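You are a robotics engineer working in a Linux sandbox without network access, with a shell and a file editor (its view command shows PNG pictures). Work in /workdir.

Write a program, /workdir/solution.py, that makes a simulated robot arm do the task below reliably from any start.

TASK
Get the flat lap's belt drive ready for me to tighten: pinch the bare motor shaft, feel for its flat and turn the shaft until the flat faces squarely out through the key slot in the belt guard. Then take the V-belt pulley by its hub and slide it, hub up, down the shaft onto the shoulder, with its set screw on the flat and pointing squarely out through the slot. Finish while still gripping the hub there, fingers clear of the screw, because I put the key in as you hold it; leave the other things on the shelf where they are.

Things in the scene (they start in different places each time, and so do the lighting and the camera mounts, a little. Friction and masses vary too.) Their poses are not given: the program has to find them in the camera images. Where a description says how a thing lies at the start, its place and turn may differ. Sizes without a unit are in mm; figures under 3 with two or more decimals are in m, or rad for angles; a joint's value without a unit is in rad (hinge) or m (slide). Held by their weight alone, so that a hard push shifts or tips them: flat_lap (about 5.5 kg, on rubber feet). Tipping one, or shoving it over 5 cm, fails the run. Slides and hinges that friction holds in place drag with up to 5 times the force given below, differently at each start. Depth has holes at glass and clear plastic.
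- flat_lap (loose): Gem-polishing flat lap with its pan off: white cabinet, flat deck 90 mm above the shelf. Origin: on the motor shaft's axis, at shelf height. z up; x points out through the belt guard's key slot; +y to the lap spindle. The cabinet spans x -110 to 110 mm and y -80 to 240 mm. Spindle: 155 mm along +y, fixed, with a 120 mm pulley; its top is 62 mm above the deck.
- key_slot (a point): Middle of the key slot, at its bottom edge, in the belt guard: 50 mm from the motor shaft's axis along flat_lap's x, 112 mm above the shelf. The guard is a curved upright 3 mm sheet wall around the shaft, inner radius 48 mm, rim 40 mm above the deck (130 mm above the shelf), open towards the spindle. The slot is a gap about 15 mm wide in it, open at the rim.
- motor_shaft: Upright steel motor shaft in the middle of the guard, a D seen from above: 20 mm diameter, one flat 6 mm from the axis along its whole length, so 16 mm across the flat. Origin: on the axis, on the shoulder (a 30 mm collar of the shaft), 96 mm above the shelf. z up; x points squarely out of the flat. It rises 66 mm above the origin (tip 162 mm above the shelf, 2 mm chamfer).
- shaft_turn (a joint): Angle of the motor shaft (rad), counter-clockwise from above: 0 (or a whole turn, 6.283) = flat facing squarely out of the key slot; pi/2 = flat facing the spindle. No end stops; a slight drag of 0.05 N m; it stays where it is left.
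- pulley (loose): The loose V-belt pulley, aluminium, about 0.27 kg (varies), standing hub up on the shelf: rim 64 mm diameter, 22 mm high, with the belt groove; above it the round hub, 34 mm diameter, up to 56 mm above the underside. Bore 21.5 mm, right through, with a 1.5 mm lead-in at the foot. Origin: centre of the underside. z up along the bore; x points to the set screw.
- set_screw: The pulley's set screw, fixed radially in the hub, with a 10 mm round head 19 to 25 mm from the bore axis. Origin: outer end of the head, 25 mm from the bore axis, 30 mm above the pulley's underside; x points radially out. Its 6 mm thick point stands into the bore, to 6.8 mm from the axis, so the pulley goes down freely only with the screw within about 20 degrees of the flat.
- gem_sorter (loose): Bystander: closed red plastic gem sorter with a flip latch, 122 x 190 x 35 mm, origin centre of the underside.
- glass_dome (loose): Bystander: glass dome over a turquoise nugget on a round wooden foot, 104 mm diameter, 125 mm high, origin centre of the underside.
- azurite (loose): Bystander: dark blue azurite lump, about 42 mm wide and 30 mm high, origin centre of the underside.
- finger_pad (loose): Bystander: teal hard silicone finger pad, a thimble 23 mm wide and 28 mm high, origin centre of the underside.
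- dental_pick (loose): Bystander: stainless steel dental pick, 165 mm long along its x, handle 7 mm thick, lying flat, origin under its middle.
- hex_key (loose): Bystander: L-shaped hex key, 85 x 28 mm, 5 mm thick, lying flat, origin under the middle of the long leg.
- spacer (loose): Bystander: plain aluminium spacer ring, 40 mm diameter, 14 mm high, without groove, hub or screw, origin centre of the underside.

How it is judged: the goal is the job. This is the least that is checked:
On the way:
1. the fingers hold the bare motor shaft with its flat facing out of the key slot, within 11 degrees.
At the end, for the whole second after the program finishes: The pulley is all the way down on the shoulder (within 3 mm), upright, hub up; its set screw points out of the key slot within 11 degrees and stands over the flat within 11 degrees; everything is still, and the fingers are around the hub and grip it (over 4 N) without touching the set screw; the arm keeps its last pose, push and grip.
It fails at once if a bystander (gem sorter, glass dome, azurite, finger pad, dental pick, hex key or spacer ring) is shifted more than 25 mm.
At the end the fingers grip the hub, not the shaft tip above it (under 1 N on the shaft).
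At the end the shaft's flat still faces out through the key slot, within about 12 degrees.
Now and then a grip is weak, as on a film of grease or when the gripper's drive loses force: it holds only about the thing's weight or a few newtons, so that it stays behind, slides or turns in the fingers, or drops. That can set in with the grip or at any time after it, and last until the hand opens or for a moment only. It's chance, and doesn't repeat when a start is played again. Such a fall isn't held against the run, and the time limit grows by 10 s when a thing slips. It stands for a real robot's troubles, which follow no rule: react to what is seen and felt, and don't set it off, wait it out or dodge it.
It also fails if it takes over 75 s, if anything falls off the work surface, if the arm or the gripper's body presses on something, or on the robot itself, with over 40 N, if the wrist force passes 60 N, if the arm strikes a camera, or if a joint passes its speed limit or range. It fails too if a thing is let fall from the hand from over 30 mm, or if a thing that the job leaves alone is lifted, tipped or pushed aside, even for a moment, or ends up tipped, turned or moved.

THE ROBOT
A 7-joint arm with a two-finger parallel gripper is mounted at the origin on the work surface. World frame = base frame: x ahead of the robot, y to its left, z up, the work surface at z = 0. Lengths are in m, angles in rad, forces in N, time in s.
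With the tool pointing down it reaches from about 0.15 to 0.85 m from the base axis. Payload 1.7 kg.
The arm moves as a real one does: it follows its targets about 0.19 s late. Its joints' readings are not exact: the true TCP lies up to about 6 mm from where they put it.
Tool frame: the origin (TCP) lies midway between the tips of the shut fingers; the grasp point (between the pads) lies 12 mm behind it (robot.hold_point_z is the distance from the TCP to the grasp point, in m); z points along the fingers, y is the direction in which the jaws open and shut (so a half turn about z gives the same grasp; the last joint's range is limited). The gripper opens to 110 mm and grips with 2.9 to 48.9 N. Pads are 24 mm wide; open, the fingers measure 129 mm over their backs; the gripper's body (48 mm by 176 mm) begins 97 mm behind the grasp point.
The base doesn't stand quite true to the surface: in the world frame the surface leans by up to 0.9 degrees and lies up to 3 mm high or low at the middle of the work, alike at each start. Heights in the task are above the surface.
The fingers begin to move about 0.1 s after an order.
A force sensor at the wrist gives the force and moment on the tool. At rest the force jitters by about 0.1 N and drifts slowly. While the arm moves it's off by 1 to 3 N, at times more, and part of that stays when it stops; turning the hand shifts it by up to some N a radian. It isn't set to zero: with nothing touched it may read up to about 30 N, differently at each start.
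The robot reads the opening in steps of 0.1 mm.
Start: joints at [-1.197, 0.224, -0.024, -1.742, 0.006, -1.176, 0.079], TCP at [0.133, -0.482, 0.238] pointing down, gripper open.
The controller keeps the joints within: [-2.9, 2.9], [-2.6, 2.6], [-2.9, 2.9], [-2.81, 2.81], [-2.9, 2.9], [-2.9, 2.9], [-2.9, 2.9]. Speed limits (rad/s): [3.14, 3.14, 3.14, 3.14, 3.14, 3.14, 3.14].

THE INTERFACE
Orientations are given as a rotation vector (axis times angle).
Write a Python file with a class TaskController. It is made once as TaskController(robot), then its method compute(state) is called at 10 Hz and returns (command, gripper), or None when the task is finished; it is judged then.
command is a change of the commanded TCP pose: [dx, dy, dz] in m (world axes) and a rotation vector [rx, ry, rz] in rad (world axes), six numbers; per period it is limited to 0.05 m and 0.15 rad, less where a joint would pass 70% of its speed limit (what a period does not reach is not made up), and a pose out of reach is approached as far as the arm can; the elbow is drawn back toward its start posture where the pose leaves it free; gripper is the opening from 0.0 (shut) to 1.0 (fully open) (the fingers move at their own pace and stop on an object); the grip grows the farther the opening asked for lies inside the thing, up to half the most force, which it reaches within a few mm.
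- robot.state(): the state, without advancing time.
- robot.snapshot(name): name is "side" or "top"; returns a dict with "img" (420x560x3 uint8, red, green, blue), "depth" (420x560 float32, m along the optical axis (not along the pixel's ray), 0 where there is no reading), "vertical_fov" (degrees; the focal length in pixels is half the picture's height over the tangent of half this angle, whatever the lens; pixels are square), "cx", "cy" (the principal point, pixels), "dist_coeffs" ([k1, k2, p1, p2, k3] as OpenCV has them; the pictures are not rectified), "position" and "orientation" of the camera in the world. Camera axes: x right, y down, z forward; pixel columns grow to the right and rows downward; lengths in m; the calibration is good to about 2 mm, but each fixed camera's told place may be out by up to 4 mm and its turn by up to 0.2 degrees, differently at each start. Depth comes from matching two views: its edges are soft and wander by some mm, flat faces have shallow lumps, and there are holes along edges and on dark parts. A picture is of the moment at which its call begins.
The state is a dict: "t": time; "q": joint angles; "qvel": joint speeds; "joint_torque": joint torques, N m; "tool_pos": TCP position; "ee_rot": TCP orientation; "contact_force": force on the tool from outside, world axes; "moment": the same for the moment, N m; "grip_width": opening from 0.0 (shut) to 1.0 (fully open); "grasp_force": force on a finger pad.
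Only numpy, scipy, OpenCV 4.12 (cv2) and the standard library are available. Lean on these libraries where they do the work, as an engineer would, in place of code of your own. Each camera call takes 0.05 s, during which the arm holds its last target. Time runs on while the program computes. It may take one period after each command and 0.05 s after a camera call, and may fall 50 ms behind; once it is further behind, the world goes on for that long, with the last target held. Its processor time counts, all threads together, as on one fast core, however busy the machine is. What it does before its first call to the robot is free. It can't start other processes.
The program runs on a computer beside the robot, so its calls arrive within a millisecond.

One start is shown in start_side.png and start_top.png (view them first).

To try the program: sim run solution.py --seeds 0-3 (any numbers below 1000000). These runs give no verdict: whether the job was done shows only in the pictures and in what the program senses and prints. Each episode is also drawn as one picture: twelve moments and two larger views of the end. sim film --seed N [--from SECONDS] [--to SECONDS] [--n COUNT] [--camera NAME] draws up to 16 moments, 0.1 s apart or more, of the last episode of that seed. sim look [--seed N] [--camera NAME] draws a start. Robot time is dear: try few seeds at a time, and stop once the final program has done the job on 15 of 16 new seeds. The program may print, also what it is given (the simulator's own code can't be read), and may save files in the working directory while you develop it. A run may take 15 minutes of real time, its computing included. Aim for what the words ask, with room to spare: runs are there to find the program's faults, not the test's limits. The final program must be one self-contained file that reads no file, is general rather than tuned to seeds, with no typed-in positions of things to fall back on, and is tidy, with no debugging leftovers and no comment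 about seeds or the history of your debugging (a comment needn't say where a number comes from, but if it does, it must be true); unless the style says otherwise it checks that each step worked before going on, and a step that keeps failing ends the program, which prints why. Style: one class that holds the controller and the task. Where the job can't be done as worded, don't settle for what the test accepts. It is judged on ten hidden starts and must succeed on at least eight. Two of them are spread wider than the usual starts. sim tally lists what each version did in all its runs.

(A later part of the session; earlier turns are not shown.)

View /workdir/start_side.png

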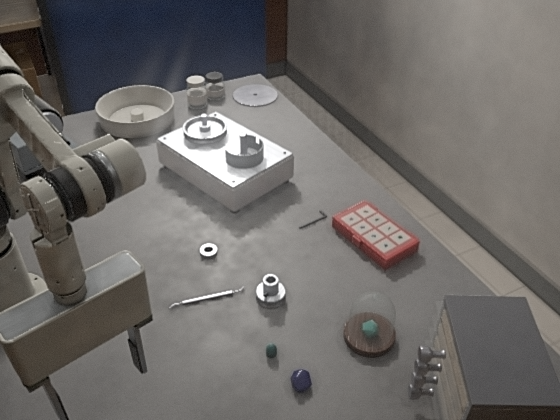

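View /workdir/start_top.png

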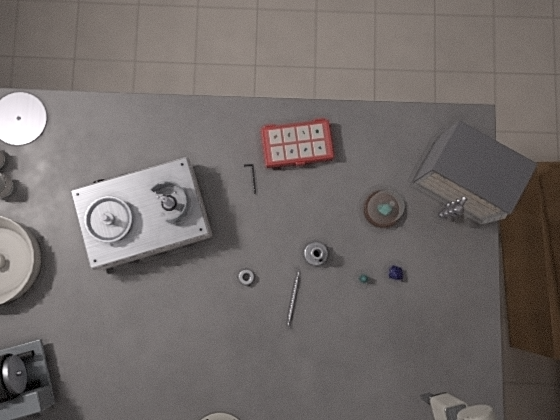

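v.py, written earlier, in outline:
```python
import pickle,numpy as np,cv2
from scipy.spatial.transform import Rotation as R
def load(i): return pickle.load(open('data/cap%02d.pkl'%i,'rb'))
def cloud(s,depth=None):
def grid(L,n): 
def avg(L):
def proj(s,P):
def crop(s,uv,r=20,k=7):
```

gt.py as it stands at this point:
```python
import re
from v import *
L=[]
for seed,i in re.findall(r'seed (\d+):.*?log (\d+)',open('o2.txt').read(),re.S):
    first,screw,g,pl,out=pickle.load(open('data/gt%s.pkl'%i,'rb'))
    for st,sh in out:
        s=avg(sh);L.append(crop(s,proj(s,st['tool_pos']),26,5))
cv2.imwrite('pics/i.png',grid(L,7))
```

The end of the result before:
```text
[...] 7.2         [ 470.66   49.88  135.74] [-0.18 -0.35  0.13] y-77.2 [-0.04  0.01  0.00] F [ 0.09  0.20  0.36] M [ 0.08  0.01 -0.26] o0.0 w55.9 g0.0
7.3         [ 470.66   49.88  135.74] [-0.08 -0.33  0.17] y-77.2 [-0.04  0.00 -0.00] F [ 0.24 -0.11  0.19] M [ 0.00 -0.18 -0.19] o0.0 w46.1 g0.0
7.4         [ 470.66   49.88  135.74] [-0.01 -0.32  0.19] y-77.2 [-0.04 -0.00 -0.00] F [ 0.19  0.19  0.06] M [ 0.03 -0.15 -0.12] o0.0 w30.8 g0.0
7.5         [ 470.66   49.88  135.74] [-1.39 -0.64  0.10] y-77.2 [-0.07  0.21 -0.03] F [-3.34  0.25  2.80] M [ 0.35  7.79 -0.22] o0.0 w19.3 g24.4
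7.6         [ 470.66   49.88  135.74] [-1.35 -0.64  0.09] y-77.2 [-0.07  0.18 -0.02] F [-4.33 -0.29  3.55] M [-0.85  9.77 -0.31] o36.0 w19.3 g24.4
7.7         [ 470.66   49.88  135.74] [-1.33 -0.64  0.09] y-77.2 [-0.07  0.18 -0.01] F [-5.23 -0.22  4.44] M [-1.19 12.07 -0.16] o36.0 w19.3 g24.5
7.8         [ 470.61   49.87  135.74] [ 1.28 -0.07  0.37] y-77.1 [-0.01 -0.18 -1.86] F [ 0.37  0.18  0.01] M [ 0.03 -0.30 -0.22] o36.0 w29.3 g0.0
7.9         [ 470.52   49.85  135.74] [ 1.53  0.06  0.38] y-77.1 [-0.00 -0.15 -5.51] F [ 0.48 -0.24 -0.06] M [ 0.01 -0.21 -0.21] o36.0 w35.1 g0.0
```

```bash
cd /workdir; sed -i 's/speed=0.025/speed=0.02/' solution.py; sed -n 1,470p solution.py; awk 'length>110' solution.py
```

```text
"""Turn a flat lap's motor shaft until its flat faces the key slot, then seat the pulley on it.

The cameras give the lap, the pulley and the rough direction of its set screw. The rest is felt:
a pinch draws the yielding arm onto the shaft's midline and reads the width there, which gives the
axis and the flat; two slanted pinches over hub and screw give the screw's exact direction.
"""
import cv2
import numpy as np
from scipy import ndimage, optimize
from scipy.spatial.transform import Rotation

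# The lap (m; heights above the shelf).
CABINET_HALF = np.array([0.110, 0.160])
SHAFT_FROM_MIDDLE, SPINDLE_FROM_MIDDLE = 0.080, 0.075
DECK_Z, SHOULDER_Z, TIP_Z = 0.090, 0.096, 0.162
SHAFT_R, FLAT_R = 0.010, 0.006

# The pulley (m; heights above its underside).
RIM_R, RIM_H, HUB_R, HUB_H, BORE_R, SCREW_Z = 0.032, 0.022, 0.017, 0.056, 0.01075, 0.030

# The robot.
PERIOD = 0.1
FULL_OPENING = 0.110
WRIST_REACH = np.radians(156)   # of the hand's yaw, either side of the arm's direction
FIRM_GRIP = 15.0                # N on a pad

# The plan (m; heights are those of the finger tips).
PINCH_Z = TIP_Z - 0.024         # above the guard's rim
GRIP_H = 0.030                  # on the hub, above the pulley's rim
GAUGE_H = 0.026                 # low enough for a pad to cover the screw's head
TRAVEL_Z = TIP_Z + HUB_H + 0.006  # even a pulley held by its top edge clears the shaft
WIDE_OPENING, PINCH_OPENING = 0.056, 0.036

# A pinch over hub and screw, slanted to the screw. As measured with these pads: its width (m),
# the width lost per rad of more slant (m), and the stiffness of the contact (N/m).
GAUGE_SLANT = np.radians(30)
GAUGE_WIDTH, GAUGE_SLOPE, GAUGE_STIFFNESS = 0.0402, 0.0086, 17500.0

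# The height map: corners of the part of the shelf that is searched, and cell size (m).
AREA = np.array([[0.15, -0.55], [0.90, 0.60]])
CELL = 0.002

UP = np.array([0.0, 0.0, 1.0])


class TaskController:
    """The task is a generator that yields one command a period; a RuntimeError ends it."""

    def __init__(self, robot):
        self.robot = robot
        self.state = None
        self.opening = FULL_OPENING
        self.steps = self._task()

    def compute(self, state):
        self.state = state
        try:
            return next(self.steps, None)
        except RuntimeError as why:
            print(f"Stopped at {state['t']:.1f} s: {why}")
            return None

    def _say(self, text):
        print(f"{self.state['t']:5.1f} s  {text}")

    # ------------------------------------------------------------------ the task

    def _task(self):
        self.pos = np.array(self.state["tool_pos"])
        self.rot = Rotation.from_rotvec(self.state["ee_rot"])
        self.yaw = self._hand_yaw()
        self.lookout = self.pos.copy(), self.yaw

        top, side, heights = self._look()
        self.lap, self.slot_yaw = self._find_lap(top, heights)
        foot, screw = self._find_pulley(top, side, heights)

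        yield from self._touch_tip()
        yield from self._set_flat()
        for _ in range(3):
            outcome = yield from self._fit_pulley(foot, screw)
            if outcome == "on the shaft":
                break
            self._say(f"the pulley is not fitted ({outcome}); looking again")
            if outcome == "screw on the tip":
                yield from self._set_flat()
            yield from self._travel(*self.lookout)
            yield from self._settle()
            top, side, heights = self._look()
            if self._ring_height(heights, self.lap, (HUB_R + RIM_R) / 2) > DECK_Z + RIM_H:
                self._say("the pulley has fallen onto the shaft")
                yield from self._travel(self.base + TRAVEL_Z * self.up, self.slot_yaw)
                break
            foot, screw = self._find_pulley(top, side, heights)
        else:
            raise RuntimeError("the pulley could not be fitted in three tries")
        yield from self._confirm_seat()
        self._say(f"the pulley is on the shoulder, its hub gripped with {self.state['grasp_force']:.0f} N "
                  f"{1e3 * (self._above(self.base) - SHOULDER_Z):.1f} mm above it")

    # ------------------------------------------------------------------ the shaft

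    def _touch_tip(self):
        """Feel the height of the shaft's tip; self.base is the lap's origin as the arm reads it."""
        self.opening = 0.0
        yield from self._travel(self.lap + (TIP_Z + 0.016) * self.up, self.slot_yaw - np.pi / 3)
        yield from self._settle()
        if not (yield from self._lower(self.lap + (TIP_Z - 0.014) * self.up, speed=0.015, limit=3.0)):
            raise RuntimeError("the shaft's tip was not felt where it was seen")
        self.base = self.lap + (self._above(self.lap) - TIP_Z) * self.up
        yield from self._move(self.base + (TIP_Z + 0.008) * self.up)

    def _set_flat(self):
        """Find the flat by pinching, turn it to the slot, and confirm it with a fresh pinch."""
        self.opening = WIDE_OPENING
        yield from self._travel(self.base + (TIP_Z + 0.008) * self.up, self.slot_yaw - np.pi / 3)
        yield from self._open(WIDE_OPENING)
        yield from self._settle()
        if (yield from self._lower(self.base + PINCH_Z * self.up, speed=0.05, limit=10.0)):
            raise RuntimeError("the open fingers do not pass the shaft's tip")

        pinches, midlines = [], []
        for offset in (-np.pi / 3, 0.0, np.pi / 3):
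            pinches.append((yield from self._pinch(self.slot_yaw + offset)))
        round_width = max(p["width"] for p in pinches)

        guess = self._estimate_flat(pinches, round_width)
        for _ in range(5):
            flat = yield from self._square_up(pinches, round_width, guess)
            flat = yield from self._pick_side(pinches, round_width, flat, midlines)
            error = self._wrap(self.slot_yaw - flat)
            self._say(f"the flat is {np.degrees(error):+.1f} degrees from the slot")
            if abs(error) < np.radians(3):
                yield from self._open(WIDE_OPENING)
                return
            yield from self._turn_shaft(error)
            pinches, guess = [], self.slot_yaw
        raise RuntimeError("the shaft does not stay with the fingers when turned")

    def _pinch(self, yaw):
        """Pinch the shaft anew, and keep hold. Returns the jaws' direction and what they felt."""
        for _ in range(3):
            if self.opening < PINCH_OPENING:
                self.opening = PINCH_OPENING
                yield from self._wait(2)
            yield from self._move(self.base + PINCH_Z * self.up, yaw)
            yield from self._wait(4)
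            free_torque = self.state["moment"][2]
            yield from self._close()
            jaws = self._hand_yaw() + np.pi / 2
            normal = self._heading(jaws)
            midline = (self.state["tool_pos"] - PINCH_Z * self.up) @ normal
            self.base = self.base + (midline - self.base @ normal) * normal
            if self._holds(SHAFT_R + FLAT_R, 2 * SHAFT_R):
                return {"jaws": jaws, "width": self._width(), "midline": midline,
                        "torque": self.state["moment"][2] - free_torque}
            self._say("no firm hold of the shaft; pinching again")
        raise RuntimeError("the fingers get no firm hold of the shaft")

    def _estimate_flat(self, pinches, round_width):
        """The flat's direction, up to a half turn, that best explains the widths and torques felt."""
        candidates = np.radians(np.arange(0, 180, 0.5))
        edge = np.arccos(FLAT_R / SHAFT_R)
        misfit = np.zeros_like(candidates)
        for pinch in pinches:
            skew = self._wrap(candidates - pinch["jaws"], np.pi)
            missing = SHAFT_R * (1 - np.cos(np.maximum(edge - np.abs(skew), 0)))
            # The pads sink deeper on the flat's edge, and less deep on its face, than on the round.
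            sink = np.interp(np.degrees(np.abs(skew)), [0, 15, 40, 55], [-0.0002, 0.0003, 0.0003, 0])
            torque = 0.12 * np.tanh(skew / 0.03) * np.clip(2 - np.abs(skew) / 0.35, 0, 1)
            misfit *= 0.5  # a pinch may nudge the shaft, so the older ones count less
            misfit += ((round_width - missing - sink - pinch["width"]) / 0.00015) ** 2
            misfit += ((torque - pinch["torque"]) / 0.08) ** 2
        return candidates[np.argmin(misfit)]

    def _square_up(self, pinches, round_width, flat):
        """Pinch until one pad lies on the flat. Returns the flat's direction, up to a half turn."""
        for _ in range(6):
            last = pinches[-1] if pinches else None
            if (last and abs(self._wrap(flat - last["jaws"], np.pi)) < np.radians(3)
                    and last["width"] < round_width - 0.0031):
                return flat
            pinches.append((yield from self._pinch(self._jaw_yaw(flat))))
            flat = self._estimate_flat(pinches, round_width)
        raise RuntimeError("the shaft's flat was not found")

    def _pick_side(self, pinches, round_width, flat, midlines):
        """Tell which pad is on the flat: a narrow pinch's midline lies off the axis, away from it.

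        Also places the axis, and adds the pinches, corrected to the axis, to midlines.
        """
        def fit(direction):
            rows = list(midlines)
            for p in pinches:
                shift = np.sign(np.cos(direction - p["jaws"])) * (round_width - p["width"]) / 2
                rows.append([np.cos(p["jaws"]), np.sin(p["jaws"]), p["midline"] + shift])
            table = np.array(rows)
            axis = np.linalg.lstsq(table[:, :2], table[:, 2], rcond=None)[0]
            return np.linalg.norm(table[:, :2] @ axis - table[:, 2]), direction, axis, rows

        for _ in range(3):
            best, other = sorted((fit(flat), fit(flat + np.pi)), key=lambda result: result[0])
            if other[0] ** 2 - best[0] ** 2 > 0.0008 ** 2:
                self.base[:2], midlines[:] = best[2:]
                return best[1]
            for offset in (np.pi / 3, -np.pi / 3, 0.0):
                pinches.append((yield from self._pinch(self._jaw_yaw(flat + offset))))
        raise RuntimeError("cannot tell on which side of the shaft the flat lies")

    def _turn_shaft(self, angle):
        """Turn the pinched shaft, the hand circling its axis; stops early if it slips."""
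        centre = self.base + PINCH_Z * self.up
        angle = self._within_reach(self.yaw + angle, centre, 2 * np.pi) - self.yaw
        normal = self._heading(self.yaw + np.pi / 2)
        offset = (self.state["tool_pos"] - centre) @ normal
        start, width = self.yaw, self._width()
        for share in self._profile(abs(angle) / 1.3):
            yaw = start + share * angle
            yield from self._step(centre + offset * self._heading(yaw + np.pi / 2), yaw)
            if self._width() > width + 0.002:
                self._say("the shaft slipped in the fingers")
                break
        yield from self._wait(4)

    def _jaw_yaw(self, direction):
        """The hand's yaw, nearest to the present one, that has the jaws shut along a direction."""
        return self._within_reach(direction - np.pi / 2, self.base, np.pi)

    # ------------------------------------------------------------------ the pulley

    def _fit_pulley(self, seen_foot, seen_screw):
        """One try at the transfer. Returns "on the shaft", or what went wrong, the hand then empty."""
        gauged = yield from self._gauge_screw(seen_foot + self.base - self.lap, seen_screw)
        if gauged is None:
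            return "screw not felt where it was seen"
        foot, screw = gauged
        place = foot + GRIP_H * self.up
        grip_yaw, seat_yaw = self._plan_grip(foot, screw, stay_near=0.2)
        yield from self._move(place, grip_yaw)
        yield from self._settle()
        if not (yield from self._grip_hub()):
            outcome = "no firm grip"
        elif not (yield from self._travel(self.base + TRAVEL_Z * self.up, seat_yaw, speed=0.25, loaded=True)):
            outcome = "dropped"
        else:
            outcome = yield from self._thread()
            if outcome == "on the shaft":
                return outcome
            if self._has_hub() and (yield from self._travel(place + 0.03 * self.up, grip_yaw, 0.25, True)):
                yield from self._settle()
                yield from self._lower(place - 0.01 * self.up, speed=0.02, limit=5.0)
        yield from self._open(WIDE_OPENING)
        return outcome

    def _plan_grip(self, foot, screw, stay_near=0.01):
        """Hand yaws for taking and for seating the pulley: as square to the screw as the wrist allows."""
        options = []
        for skew in np.radians(np.arange(-32, 33)):
            for flip in (0.0, np.pi):
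                grip = self._wrap(screw + flip + skew - self._bearing(foot))
                seat = self._wrap(self.slot_yaw + flip + skew - self._bearing(self.base))
                if max(abs(grip), abs(seat)) <= WRIST_REACH:
                    grip, seat = grip + self._bearing(foot), seat + self._bearing(self.base)
                    turning = stay_near * abs(grip - self.yaw) + 0.02 * abs(seat - grip)
                    options.append((abs(skew) + turning, grip, seat))
        return min(options)[1:]

    def _gauge_screw(self, foot, screw):
        """Pinch over hub and screw, slanted first one way and then the other.

        The two widths differ in proportion to the error in the screw's direction. Returns the
        pulley's place and the screw's direction as felt, or None, the fingers open beside the hub.
        """
        grip_yaw = self._plan_grip(foot, screw)[0]
        sense = np.sign(grip_yaw - self._bearing(foot)) or 1.0
        crosswise = grip_yaw - sense * np.pi / 2
        crosswise += self._wrap(screw + np.pi / 2 - crosswise, np.pi)
        self.opening = WIDE_OPENING
        widths = []
        for side in (-sense, sense):
            normal, tangent = self._heading(screw + side * GAUGE_SLANT + np.array([0, -side * np.pi / 2]))
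            # The hand stands off towards the screw, so that the hub is met first and is not spun.
            spot = foot + 0.004 * normal + 0.005 * tangent + GAUGE_H * self.up
            yaw = crosswise + side * GAUGE_SLANT
            if widths:
                yield from self._move(spot, yaw)
            else:
                yield from self._travel(spot + (HUB_H + 0.012 - GAUGE_H) * self.up, yaw)
                yield from self._settle()
                if (yield from self._lower(spot, speed=0.05, limit=8.0)):
                    return None
            yield from self._settle()
            widths.append((yield from self._feel_width()))
            hub_side = (self.state["tool_pos"] - GAUGE_H * self.up) @ normal - self._width() / 2
            foot = foot + (hub_side + HUB_R - foot @ normal) * normal
            yield from self._open(WIDE_OPENING)
            if widths[-1] is None:
                return None
        if abs(np.mean(widths) - GAUGE_WIDTH) > 0.0006:
            return None
        error = sense * (widths[1] - widths[0]) / (2 * GAUGE_SLOPE)
        self._say(f"the screw is felt {np.degrees(error):+.1f} degrees from where it was seen")
        return foot, screw + error

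    def _feel_width(self):
        """The width over hub and screw, or None. The touch is light: a hard one would wedge them round."""
        self.opening = GAUGE_WIDTH + 0.004
        yield from self._wait(2)
        for opening in np.arange(GAUGE_WIDTH + 0.003, GAUGE_WIDTH - 0.0045, -0.0005):
            self.opening = opening
            yield from self._step()
            if self.state["grasp_force"] > 2.0:
                yield from self._wait(2)
                if self.state["grasp_force"] > 2.0:
                    return self._width() + self.state["grasp_force"] / GAUGE_STIFFNESS
        return None

    def _grip_hub(self):
        """Grip the hub, anew if the grip is weak; returns whether it is firmly held."""
        for _ in range(3):
            yield from self._close_on_hub()
            if self._holds(2 * HUB_R):
                return True
            self._say("no firm hold of the hub; gripping again")
            yield from self._open(2 * HUB_R + 0.012)
        return False

    def _thread(self):
        """Slide the pulley down the shaft; where it stops tells what it stands on."""
        seat = self.base + (SHOULDER_Z + GRIP_H) * self.up
        shaft_length = TIP_Z - SHOULDER_Z
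        along, across = 0.003 * self._heading(self.yaw + np.array([0, np.pi / 2]))
        yield from self._settle()
        for shift in (0.0, along, -along, across, -across):
            yield from self._move(seat + shift + self._above(seat) * self.up)
            yield from self._lower(seat + shift - 0.012 * self.up, speed=0.02, limit=9.0, loaded=True)
            height = self._above(seat)
            entered = height < shaft_length - 0.010
            if not self._has_hub():
                return "on the shaft" if entered else "dropped"
            if entered:
                return "on the shaft" if height < SCREW_Z - 0.002 else "screw on the tip"
            self._say("the bore missed the shaft")
            yield from self._move(seat + shift + (height + 0.006) * self.up)
            yield from self._settle()
        return "bore missed the shaft"

    def _confirm_seat(self):
        """Make sure that the pulley is right down and firmly held, gripping it anew if need be."""
        seat = self.base + (SHOULDER_Z + GRIP_H) * self.up
        for new_grips in range(3):
            yield from self._wait(5)
            rests = new_grips > 0 or self._support() > 2.0
            if rests and abs(self._above(seat)) < 0.003 and self._holds(2 * HUB_R):
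                return
            self._say(f"the seat is in doubt (hand {1e3 * self._above(seat):+.1f} mm off, "
                      f"grip {self.state['grasp_force']:.0f} N); taking a new grip")
            yield from self._move(seat + (self._above(seat) + 0.002) * self.up)
            yield from self._open(2 * HUB_R + 0.012)
            yield from self._move(seat + max(self._above(seat), 0.0) * self.up)
            yield from self._settle()
            # The finger tips, lowered onto the rim, measure how far down the pulley is.
            yield from self._lower(seat - GRIP_H * self.up, speed=0.02, limit=6.0)
            gap = self._above(seat) + GRIP_H - RIM_H
            if abs(gap) > 0.003:
                raise RuntimeError(f"the pulley's rim is felt {1e3 * gap:+.0f} mm off its seated height")
            yield from self._move(seat)
            yield from self._settle()
            yield from self._close_on_hub()
        if not self._holds(2 * HUB_R):
            raise RuntimeError("the fingers get no firm hold of the seated pulley")

    # ------------------------------------------------------------------ moving and feeling

    def _step(self, pos=None, yaw=None):
        """One period: command a pose with the fingers square to the shelf."""
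        pos = self.pos if pos is None else pos
        self.yaw = self.yaw if yaw is None else yaw
        rot = self.lean * Rotation.from_euler("xz", [np.pi, self.yaw])
        command = np.r_[pos - self.pos, (rot * self.rot.inv()).as_rotvec()]
        self.pos, self.rot = pos, rot
        yield command, self.opening / FULL_OPENING

    def _wait(self, periods):
        for _ in range(periods):
            yield from self._step()

    @staticmethod
    def _profile(time_at_top_speed):
        """Shares of the way, one a period, for a move that starts and stops smoothly."""
        ramp = np.arange(1, 4) / 4
        cruise = int(np.ceil(time_at_top_speed / PERIOD - 2 * ramp.sum()))
        if cruise >= 0:
            speeds = np.r_[ramp, np.ones(cruise), ramp[::-1]]
        else:
            speeds = np.ones(1 + int(2 * time_at_top_speed / PERIOD))
        return np.cumsum(speeds) / speeds.sum()

    def _move(self, pos, yaw=None, speed=0.3, loaded=False):
        """Move in a straight line. If loaded, stops and returns False once the pulley is gone."""
        start, start_yaw = self.pos, self.yaw
        turn = 0.0 if yaw is None else yaw - start_yaw
        wrist_turn = turn - (self._bearing(pos) - self._bearing(start))
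        duration = max(np.linalg.norm(pos - start) / speed, abs(turn) / 1.4, abs(wrist_turn) / 1.6)
        for share in self._profile(duration):
            yield from self._step(start + share * (pos - start), start_yaw + share * turn)
            if loaded and not self._has_hub():
                return False
        return True

    def _travel(self, pos, yaw, speed=0.45, loaded=False):
        """Go up, over everything on the shelf, and down to a pose."""
        legs = [(pos, yaw, 0.25)]
        if np.linalg.norm(np.cross(pos - self.pos, self.up)) > 0.02:
            over = [p + max(TRAVEL_Z - (p - self._on_shelf(p)) @ self.up, 0) * self.up for p in (self.pos, pos)]
            legs = [(over[0], None, 0.25), (over[1], yaw, speed)] + legs
        for leg in legs:
            if not (yield from self._move(*leg, loaded=loaded)):
                return False
        return True

    def _settle(self):
        """Wait until the arm has come to rest at its target."""
        for _ in range(15):
            before = np.array(self.state["tool_pos"])
            yield from self._step()
            moved, error = (np.linalg.norm(self.state["tool_pos"] - p) for p in (before, self.pos))
            if moved < 0.001 and error < 0.002 and abs(self._wrap(self._hand_yaw() - self.yaw)) < 0.01:
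                return
        if error > 0.006:
            raise RuntimeError("the arm does not reach its target")

    def _lower(self, pos, speed, limit, loaded=False):
        """Go down to pos; returns True, resting lightly there, if something bears up with limit N."""
        self.free_force = np.array(self.state["contact_force"])
        start = self.pos
        steps = int(np.linalg.norm(pos - start) / (speed * PERIOD)) + 1
        for k in range(1, steps + 3):
            yield from self._step(start + min(k / steps, 1.0) * (pos - start))
            if loaded and not self._has_hub():
                return False
            if self._support() > limit:
                # The target follows a hand that slides on, so that it does not rise again.
                for _ in range(3):
                    yield from self._step(pos + (self._above(pos) - 0.0007) * self.up)
                return True
        return False

    def _support(self):
        """The upward force on the hand since it last began to go down."""
        return (self.state["contact_force"] - self.free_force) @ self.up

    def _open(self, opening):
        """Open the fingers and wait until they are there."""
        self.opening = opening
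        for _ in range(15):
            if self._width() > opening - 0.003:
                return
            yield from self._step()
        raise RuntimeError("the fingers do not open")

    def _close(self):
        """Shut the fingers and wait until they have stopped."""
        self.opening = 0.0
        yield from self._wait(2)
        for _ in range(15):
            before = self._width()
            yield from self._step()
            if abs(self._width() - before) < 0.0002:
                return
            over = [p + max(TRAVEL_Z - (p - self._on_shelf(p)) @ self.up, 0) * self.up for p in (self.pos, pos)]
```

```bash
cd /workdir; python3 - <<'E'
s=open('solution.py').read()
def rep(a,b,n=1):
    global s
    assert s.count(a)==n,a
    s=s.replace(a,b)
rep("give the screw's exact direction.","correct the screw's direction.")
rep('''            over = [p + max(TRAVEL_Z - (p - self._on_shelf(p)) @ self.up, 0) * self.up for p in (self.pos, pos)]
''','''            over = [p + max(TRAVEL_Z - (p - self._on_shelf(p))[2], 0) * self.up for p in (self.pos, pos)]
''')
rep('''        self.opening = FULL_OPENING
        self.steps''','''        self.pos = self.rot = self.yaw = None   # the commanded pose
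        self.opening = FULL_OPENING             # the commanded opening, m
        self.lookout = None                     # a pose that leaves the cameras' view free
        self.free_force = None                  # the wrist's reading before the last way down
        self.plane = self.up = self.lean = None  # the shelf: height terms, normal, tilt
        self.lap = self.slot_yaw = None         # the lap's origin and turn, as seen
        self.base = None                        # the lap's origin, as felt by the arm
        self.steps''')
rep("Feel the height of the shaft's tip; self.base is the lap's origin as the arm reads it.","Feel the height of the shaft's tip, which ties the heights seen to those the arm reads.")
open('solution.py','w').write(s)
import pickle,glob,numpy as np
from scipy.spatial.transform import Rotation as R
o=[]
for f in glob.glob('data/run*.pkl'):
    L=pickle.load(open(f,'rb'));q=np.array([l['q'] for l in L]);d=[]
    for l in L:
        x=R.from_rotvec(l['ee_rot']).apply([1,0,0]);d.append((np.degrees(l['q'][6]+np.arctan2(x[1],x[0])-np.arctan2(*l['tool_pos'][1::-1]))+180)%360-180)
    o.append([min(d),max(d),*abs(q).max(0)])
o=np.array(o);print(o.min(0).round(2),o.max(0).round(2))
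E
sim run solution.py --seeds 100-107 | grep -v printed
```

```text
[-10.02  11.04   1.2    0.51   0.41   1.92   0.18   1.19   1.39] [-2.7  16.    1.2   0.83  0.68  2.18  0.29  1.32  2.71]
seed 100: ran (39.29 s, 0.09 s of it while the program computed)
  peaks (forces smoothed over 0.04 s; joint_speed as a share of its limit): {'wrist_N': 19.68, 'joint_speed': 0.39}
     13.6 s  the flat is +52.2 degrees from the slot
     16.2 s  the flat is +1.7 degrees from the slot
     26.6 s  the screw is felt -4.1 degrees from where it was seen
     38.0 s  the pulley is on the shoulder, its hub gripped with 24 N 31.4 mm above it
seed 101: ran (40.03 s, 0.12 s of it while the program computed)
  peaks (forces smoothed over 0.04 s; joint_speed as a share of its limit): {'wrist_N': 12.71, 'joint_speed': 0.49}
     13.4 s  the flat is -126.8 degrees from the slot
     17.0 s  the flat is +0.2 degrees from the slot
     27.3 s  the screw is felt +1.5 degrees from where it was seen
     38.7 s  the pulley is on the shoulder, its hub gripped with 24 N 30.5 mm above it
seed 102: ran (41.5 s, 0.1 s of it while the program computed)
  peaks (forces smoothed over 0.04 s; joint_speed as a share of its limit): {'wrist_N': 15.89, 'joint_speed': 0.52}
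     14.5 s  the flat is +130.3 degrees from the slot
     19.4 s  the flat is -1.2 degrees from the slot
     28.7 s  the screw is felt -2.7 degrees from where it was seen
     40.2 s  the pulley is on the shoulder, its hub gripped with 24 N 29.2 mm above it
seed 103: ran (39.5 s, 0.1 s of it while the program computed)
  peaks (forces smoothed over 0.04 s; joint_speed as a share of its limit): {'wrist_N': 21.0, 'joint_speed': 0.49}
     13.9 s  the flat is -80.9 degrees from the slot
     16.8 s  the flat is -0.4 degrees from the slot
     27.1 s  the screw is felt -0.4 degrees from where it was seen
     38.2 s  the pulley is on the shoulder, its hub gripped with 24 N 29.7 mm above it
seed 104: ran (39.32 s, 0.12 s of it while the program computed)
  peaks (forces smoothed over 0.04 s; joint_speed as a share of its limit): {'wrist_N': 11.55, 'joint_speed': 0.48}
     11.7 s  the flat is -147.3 degrees from the slot
     15.5 s  the flat is -0.8 degrees from the slot
     26.5 s  the screw is felt +2.1 degrees from where it was seen
     38.0 s  the pulley is on the shoulder, its hub gripped with 24 N 30.6 mm above it
seed 105: ran (39.52 s, 0.12 s of it while the program computed)
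  peaks (forces smoothed over 0.04 s; joint_speed as a share of its limit): {'wrist_N': 30.28, 'joint_speed': 0.52}
     12.1 s  the flat is -151.8 degrees from the slot
     16.0 s  the flat is -1.3 degrees from the slot
     26.4 s  the screw is felt +0.2 degrees from where it was seen
     38.2 s  the pulley is on the shoulder, its hub gripped with 24 N 28.5 mm above it
seed 106: ran (39.81 s, 0.11 s of it while the program computed)
  peaks (forces smoothed over 0.04 s; joint_speed as a share of its limit): {'wrist_N': 14.81, 'joint_speed': 0.39}
     13.4 s  the flat is +54.8 degrees from the slot
     16.0 s  the flat is +0.3 degrees from the slot
     26.4 s  the screw is felt -1.6 degrees from where it was seen
     38.5 s  the pulley is on the shoulder, its hub gripped with 24 N 30.4 mm above it
seed 107: ran (40.09 s, 0.09 s of it while the program computed)
  peaks (forces smoothed over 0.04 s; joint_speed as a share of its limit): {'wrist_N': 18.4, 'joint_speed': 0.51}
     13.3 s  the flat is -170.2 degrees from the slot
     17.4 s  the flat is -0.2 degrees from the slot
     27.6 s  the screw is felt -1.9 degrees from where it was seen
     38.8 s  the pulley is on the shoulder, its hub gripped with 24 N 32.0 mm above it
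seed 100 drawn, picture: /workdir/pics/film_84_100.png
seed 101 drawn, picture: /workdir/pics/film_84_101.png
seed 102 drawn, picture: /workdir/pics/film_84_102.png
seed 103 drawn, picture: /workdir/pics/film_84_103.png
seed 104 drawn, picture: /workdir/pics/film_84_104.png
seed 105 drawn, picture: /workdir/pics/film_84_105.png
seed 106 drawn, picture: /workdir/pics/film_84_106.png
seed 107 drawn, picture: /workdir/pics/film_84_107.png
8 run
```

```bash
cd /workdir; python3 - <<'E'
import pickle,glob,numpy as np
from scipy.spatial.transform import Rotation as R
np.set_printoptions(precision=2,suppress=True,linewidth=200)
for f in sorted(glob.glob('data/run*.pkl'))[:30]:
    L=pickle.load(open(f,'rb'));d=[];rel=[]
    for l in L:
        x=R.from_rotvec(l['ee_rot']).apply([1,0,0]);r=np.degrees(np.arctan2(x[1],x[0])-np.arctan2(*l['tool_pos'][1::-1]));rel.append((r+180)%360-180);d.append((np.degrees(l['q'][6])+r+180)%360-180)
    z=np.array([l['tool_pos'][2] for l in L]);d=np.array(d);q=np.array([l['q'] for l in L]);k=abs(q[:,6]).argmax()
    print('pulley %.0f..%.0f shaft %.0f..%.0f'%(d[z<.04].min(),d[z<.04].max(),d[(z>.11)&(z<.14)].min(),d[(z>.11)&(z<.14)].max()),'max at t',L[d.argmax()]['t'],L[d.argmax()]['tool_pos'],'q7max',q[k],'rel %.0f'%rel[k])
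E
```

```text
pulley -8..3 shaft 1..12 max at t 12.7083 [0.63 0.06 0.14] q7max [-0.09  0.47  0.35 -1.5  -0.16 -1.2   1.67] rel -85
pulley 1..14 shaft -5..12 max at t 28.7583 [ 0.53 -0.1   0.03] q7max [ 0.45  0.54 -0.06 -1.32  0.04 -1.27  1.86] rel -104
pulley 3..15 shaft -7..13 max at t 28.5917 [ 0.59 -0.21  0.03] q7max [ 0.14  0.54  0.3  -1.54 -0.17 -1.08 -2.02] rel 127
pulley -2..16 shaft -4..9 max at t 36.5083 [ 0.5  -0.11  0.03] q7max [-0.05  0.27 -0.09 -1.74  0.03 -1.13  2.02] rel -112
pulley -3..7 shaft -8..11 max at t 3.1167 [0.51 0.15 0.19] q7max [ 0.18  0.34  0.23 -1.86 -0.08 -0.96 -2.34] rel 143
pulley -3..7 shaft -2..9 max at t 3.0667 [0.48 0.11 0.19] q7max [ 0.31  0.23  0.   -1.79  0.   -1.11 -2.64] rel 156
pulley -8..6 shaft -3..11 max at t 2.8083 [0.57 0.1  0.22] q7max [ 0.3   0.41 -0.08 -1.55  0.04 -1.18  1.95] rel -109
pulley -0..14 shaft -3..12 max at t 35.4833 [ 0.49 -0.07  0.03] q7max [ 0.15  0.54  0.25 -1.54 -0.14 -1.08 -1.88] rel 117
pulley 3..14 shaft -4..8 max at t 25.1417 [ 0.61 -0.27  0.04] q7max [ 0.33  0.19 -0.2  -1.86  0.05 -1.1   1.97] rel -110
pulley -10..3 shaft -4..11 max at t 2.825 [0.59 0.15 0.22] q7max [-0.05  0.25 -0.24 -1.8   0.07 -1.11  2.59] rel -147
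pulley -2..14 shaft -4..9 max at t 27.6 [ 0.5  -0.2   0.03] q7max [-0.01  0.23  0.5  -1.87 -0.12 -1.07  1.39] rel -67
pulley 2..13 shaft -3..12 max at t 27.7 [ 0.48 -0.14  0.03] q7max [ 0.27  0.51 -0.05 -1.39  0.04 -1.25  1.88] rel -106
pulley 0..15 shaft -6..11 max at t 27.2333 [ 0.48 -0.15  0.03] q7max [ 0.43  0.4  -0.13 -1.56  0.06 -1.18  2.11] rel -119
pulley -8..4 shaft -3..10 max at t 3.1083 [0.5  0.18 0.19] q7max [ 0.52  0.32 -0.11 -1.67  0.05 -1.15  2.3 ] rel -130
pulley -2..12 shaft -3..8 max at t 24.7083 [ 0.49 -0.1   0.04] q7max [-0.02  0.13  0.55 -2.01 -0.08 -1.02  1.7 ] rel -86
pulley 4..15 shaft -2..12 max at t 51.625 [ 0.52 -0.14  0.03] q7max [ 0.28  0.61  0.1  -1.46 -0.06 -1.08 -2.59] rel 155
pulley -5..6 shaft -4..11 max at t 2.9083 [0.56 0.17 0.22] q7max [ 0.44  0.43 -0.09 -1.52  0.05 -1.19  2.1 ] rel -118
pulley -7..5 shaft -3..11 max at t 2.8 [0.57 0.1  0.22] q7max [ 0.3   0.41 -0.08 -1.55  0.04 -1.18  1.95] rel -109
pulley -10..3 shaft -7..11 max at t 2.775 [0.57 0.13 0.22] q7max [ 0.37  0.44 -0.12 -1.51  0.06 -1.2   2.13] rel -121
pulley 1..13 shaft -5..11 max at t 27.225 [ 0.39 -0.26  0.03] q7max [ 0.23  0.4  -0.11 -1.57  0.05 -1.18  1.66] rel -93
pulley -7..6 shaft -7..13 max at t 13.2083 [0.64 0.04 0.13] q7max [ 0.17  0.53 -0.09 -1.36  0.05 -1.25  1.94] rel -110
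pulley -6..5 shaft -7..12 max at t 13.3167 [0.59 0.05 0.14] q7max [-0.26  0.45 -0.18 -1.5   0.09 -1.2   2.71] rel -155
pulley 3..15 shaft -7..13 max at t 29.7083 [ 0.65 -0.18  0.02] q7max [ 0.26  0.54 -0.08 -1.33  0.05 -1.27  2.03] rel -115
pulley 0..14 shaft -1..9 max at t 27.2083 [ 0.6  -0.13  0.03] q7max [ 0.22  0.3  -0.03 -1.95  0.02 -0.89 -2.65] rel 155
```

```bash
cd /workdir; sim run solution.py --seeds 108-115 | grep -v printed; sim tally solution.py; python3 - <<'E'
import cv2,glob,numpy as np
from v import grid
L=[]
for s in range(100,116):
    f=sorted(glob.glob('pics/film_*_%d.png'%s))[-1];im=cv2.imread(f)[675:,600:];im=im[30:400,60:560].copy();cv2.putText(im,str(s),(5,25),0,.8,(0,255,255),2);L.append(im)
cv2.imwrite('pics/i.png',grid(L,4))
E
```

View /workdir/pics/i.png

```text
seed 108: ran (40.83 s, 0.13 s of it while the program computed)
  peaks (forces smoothed over 0.04 s; joint_speed as a share of its limit): {'wrist_N': 13.1, 'joint_speed': 0.47}
     13.8 s  the flat is +168.6 degrees from the slot
     18.2 s  the flat is -0.9 degrees from the slot
     27.7 s  the screw is felt -4.3 degrees from where it was seen
     39.5 s  the pulley is on the shoulder, its hub gripped with 24 N 30.8 mm above it
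seed 109: ran (41.41 s, 0.11 s of it while the program computed)
  peaks (forces smoothed over 0.04 s; joint_speed as a share of its limit): {'wrist_N': 15.8, 'joint_speed': 0.51}
     13.7 s  the flat is +152.8 degrees from the slot
     18.3 s  the flat is -0.7 degrees from the slot
     28.9 s  the screw is felt +2.2 degrees from where it was seen
     40.1 s  the pulley is on the shoulder, its hub gripped with 24 N 31.3 mm above it
seed 110: ran (38.81 s, 0.11 s of it while the program computed)
  peaks (forces smoothed over 0.04 s; joint_speed as a share of its limit): {'wrist_N': 21.45, 'joint_speed': 0.5}
     13.1 s  the flat is -110.8 degrees from the slot
     16.4 s  the flat is +0.2 degrees from the slot
     26.0 s  the screw is felt +1.4 degrees from where it was seen
     37.5 s  the pulley is on the shoulder, its hub gripped with 24 N 31.6 mm above it
seed 111: ran (40.34 s, 0.14 s of it while the program computed)
  peaks (forces smoothed over 0.04 s; joint_speed as a share of its limit): {'wrist_N': 24.32, 'joint_speed': 0.42}
     14.4 s  the flat is +108.0 degrees from the slot
     17.7 s  the flat is +1.0 degrees from the slot
     27.4 s  the screw is felt +1.3 degrees from where it was seen
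     39.0 s  the pulley is on the shoulder, its hub gripped with 24 N 31.1 mm above it
seed 112: ran (40.1 s, 0.1 s of it while the program computed)
  peaks (forces smoothed over 0.04 s; joint_speed as a share of its limit): {'wrist_N': 17.59, 'joint_speed': 0.51}
     14.8 s  the flat is -66.3 degrees from the slot
     17.5 s  the flat is -0.8 degrees from the slot
     26.9 s  the screw is felt +0.6 degrees from where it was seen
     38.8 s  the pulley is on the shoulder, its hub gripped with 24 N 30.7 mm above it
seed 113: ran (39.2 s, 0.1 s of it while the program computed)
  peaks (forces smoothed over 0.04 s; joint_speed as a share of its limit): {'wrist_N': 30.37, 'joint_speed': 0.41}
     13.0 s  the flat is -169.9 degrees from the slot
     17.1 s  the flat is -0.4 degrees from the slot
     26.5 s  the screw is felt +2.8 degrees from where it was seen
     37.9 s  the pulley is on the shoulder, its hub gripped with 24 N 31.5 mm above it
seed 114: ran (41.41 s, 0.11 s of it while the program computed)
  peaks (forces smoothed over 0.04 s; joint_speed as a share of its limit): {'wrist_N': 22.03, 'joint_speed': 0.39}
     14.2 s  the flat is +150.7 degrees from the slot
     18.9 s  the flat is -0.8 degrees from the slot
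     28.3 s  the screw is felt -1.3 degrees from where it was seen
     40.1 s  the pulley is on the shoulder, its hub gripped with 24 N 31.6 mm above it
seed 115: ran (40.03 s, 0.12 s of it while the program computed)
  peaks (forces smoothed over 0.04 s; joint_speed as a share of its limit): {'wrist_N': 19.04, 'joint_speed': 0.42}
     13.9 s  the flat is -47.4 degrees from the slot
     16.4 s  the flat is +0.6 degrees from the slot
     27.5 s  the screw is felt +0.3 degrees from where it was seen
     38.7 s  the pulley is on the shoulder, its hub gripped with 24 N 29.5 mm above it
seed 108 drawn, picture: /workdir/pics/film_92_108.png
seed 109 drawn, picture: /workdir/pics/film_92_109.png
seed 110 drawn, picture: /workdir/pics/film_92_110.png
seed 111 drawn, picture: /workdir/pics/film_92_111.png
seed 112 drawn, picture: /workdir/pics/film_92_112.png
seed 113 drawn, picture: /workdir/pics/film_92_113.png
seed 114 drawn, picture: /workdir/pics/film_92_114.png
seed 115 drawn, picture: /workdir/pics/film_92_115.png
8 run
versions 1-9: 46 runs
version 10, exp.py: 3 runs, on seeds 2,6-7; peak wrist force 3 N, highest fall 0 mm, largest shift of a thing to be left alone 0 mm
version 11, exp.py: 4 runs, on seeds 2,5-7; peak wrist force 20 N, highest fall 0 mm, largest shift of a thing to be left alone 0 mm
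version 12, exp.py: 3 runs, on seeds 2,5,7; peak wrist force 17 N, highest fall 0 mm, largest shift of a thing to be left alone 0 mm
version 13, dbg.py: 6 runs, on seeds 5-6,8-11; peak wrist force 29 N, highest fall 0 mm, largest shift of a thing to be left alone 0 mm
version 14, inj_shaft.py: 1 runs, on seeds 12; peak wrist force 20 N, highest fall 0 mm, largest shift of a thing to be left alone 0 mm
version 15, inj_behind.py: 1 runs, on seeds 13; peak wrist force 15 N, highest fall 0 mm, largest shift of a thing to be left alone 0 mm
version 16, inj_transit.py: 1 runs, on seeds 14; peak wrist force 10 N, highest fall 82 mm, largest shift of a thing to be left alone 0 mm
version 17, inj_hover.py: 1 runs, on seeds 15; peak wrist force 26 N, highest fall 48 mm, largest shift of a thing to be left alone 0 mm
version 18, inj_miss.py: 1 runs, on seeds 16; peak wrist force 22 N, highest fall 0 mm, largest shift of a thing to be left alone 0 mm
version 19, exp.py: 3 runs, on seeds 2,5,8; peak wrist force 17 N, highest fall 0 mm, largest shift of a thing to be left alone 0 mm
version 20, dbg.py: 6 runs, on seeds 17-22; peak wrist force 36 N, highest fall 0 mm, largest shift of a thing to be left alone 0 mm
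version 21, solution.py as it stands: 16 runs, on seeds 100-115; peak wrist force 30 N, highest fall 0 mm, largest shift of a thing to be left alone 0 mm
```

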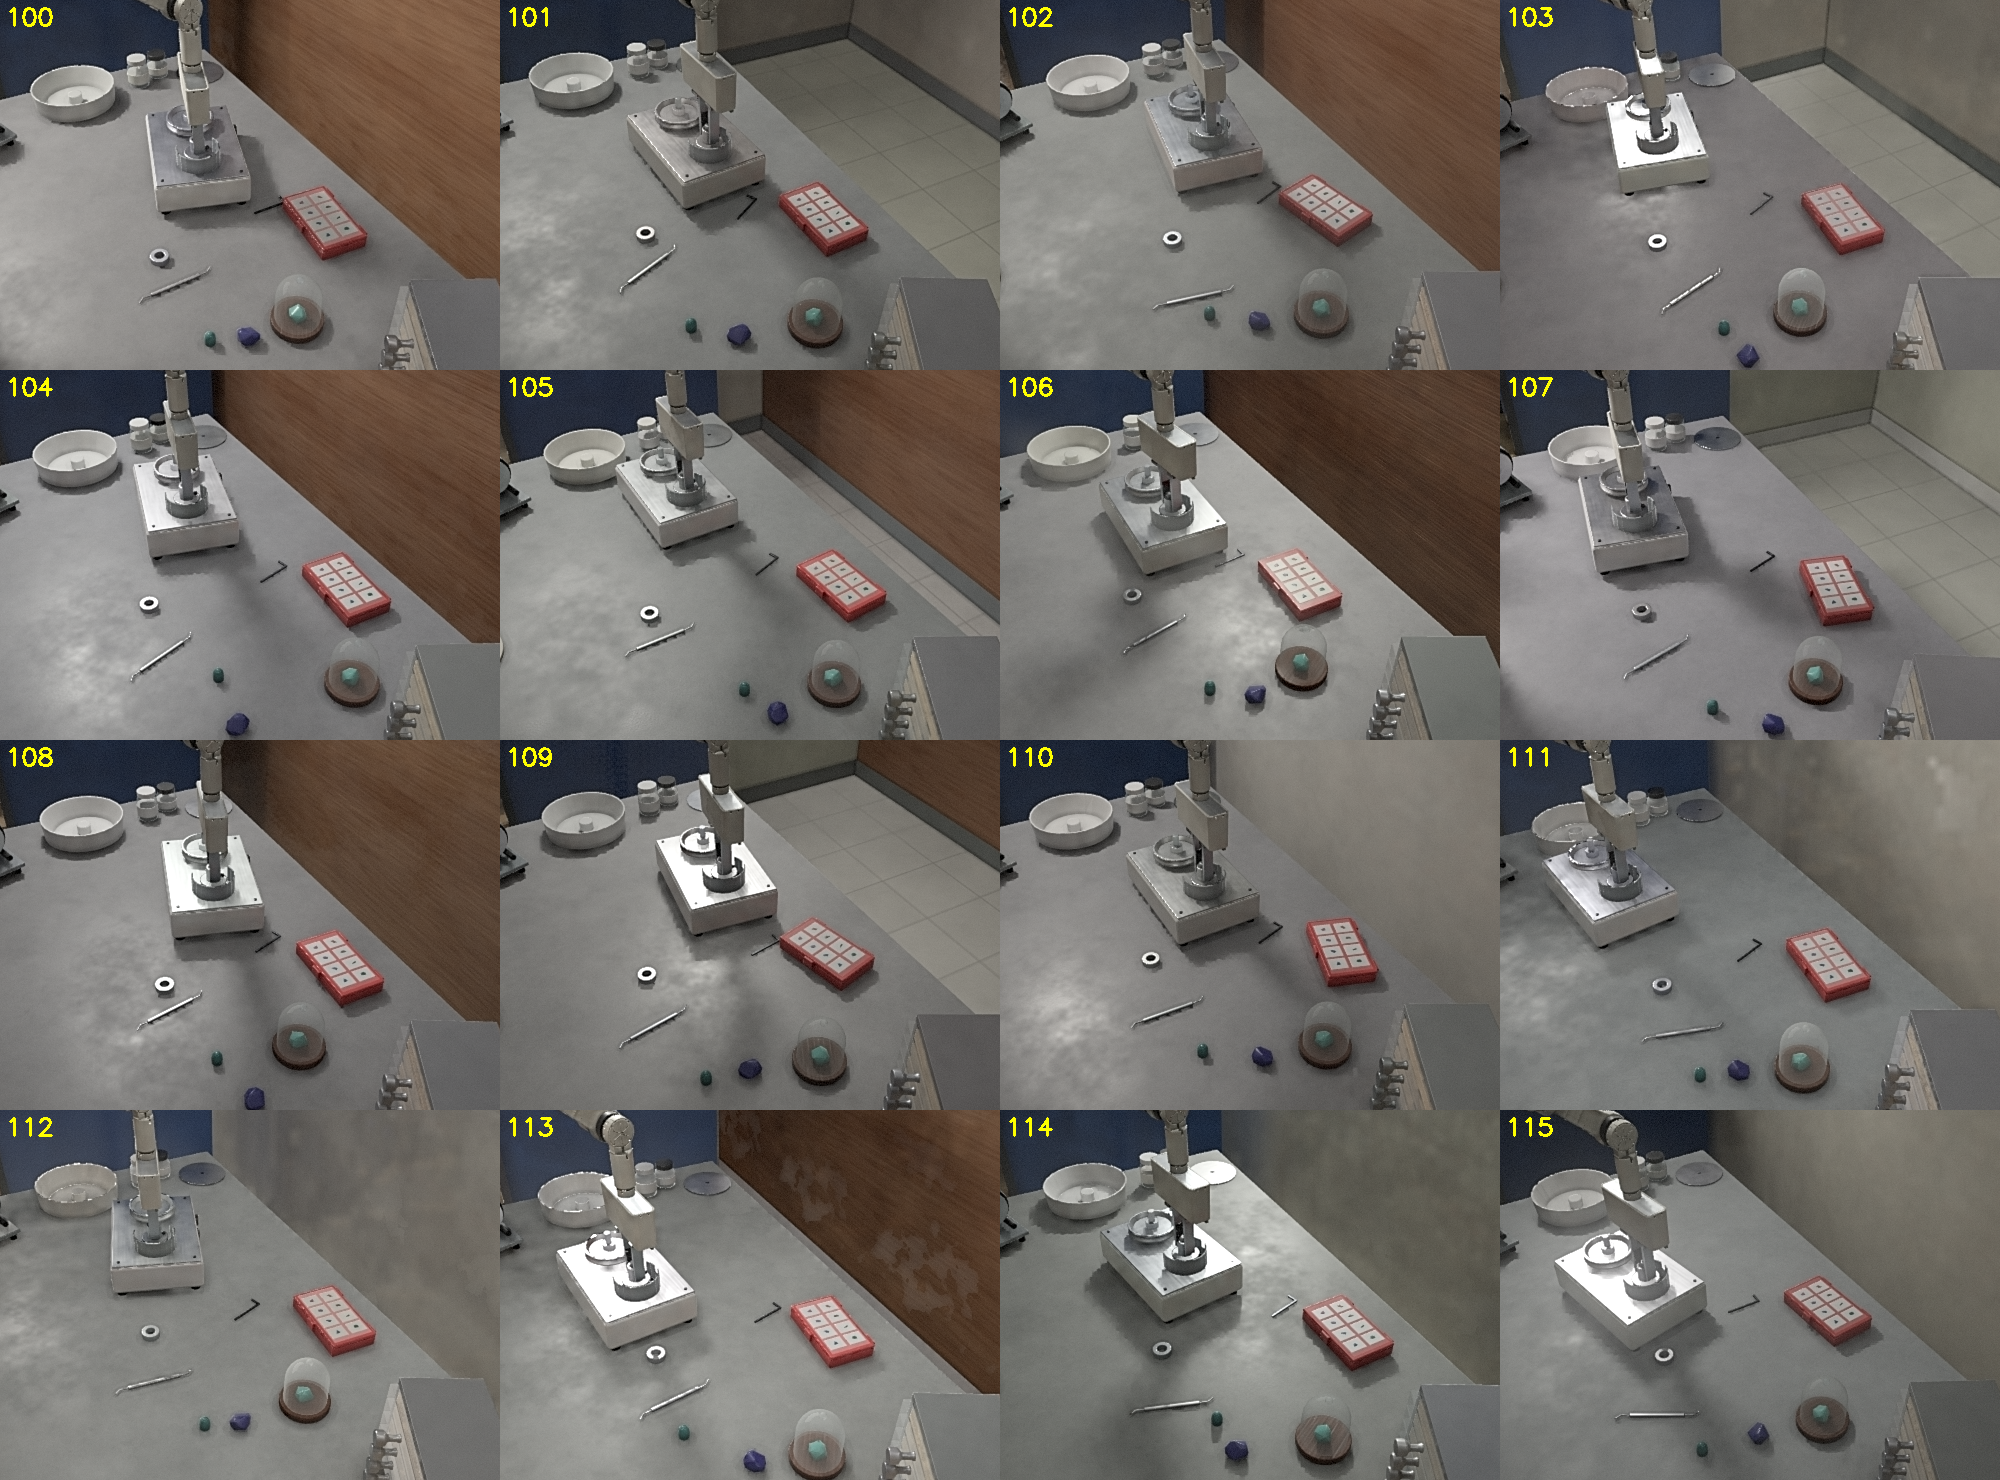

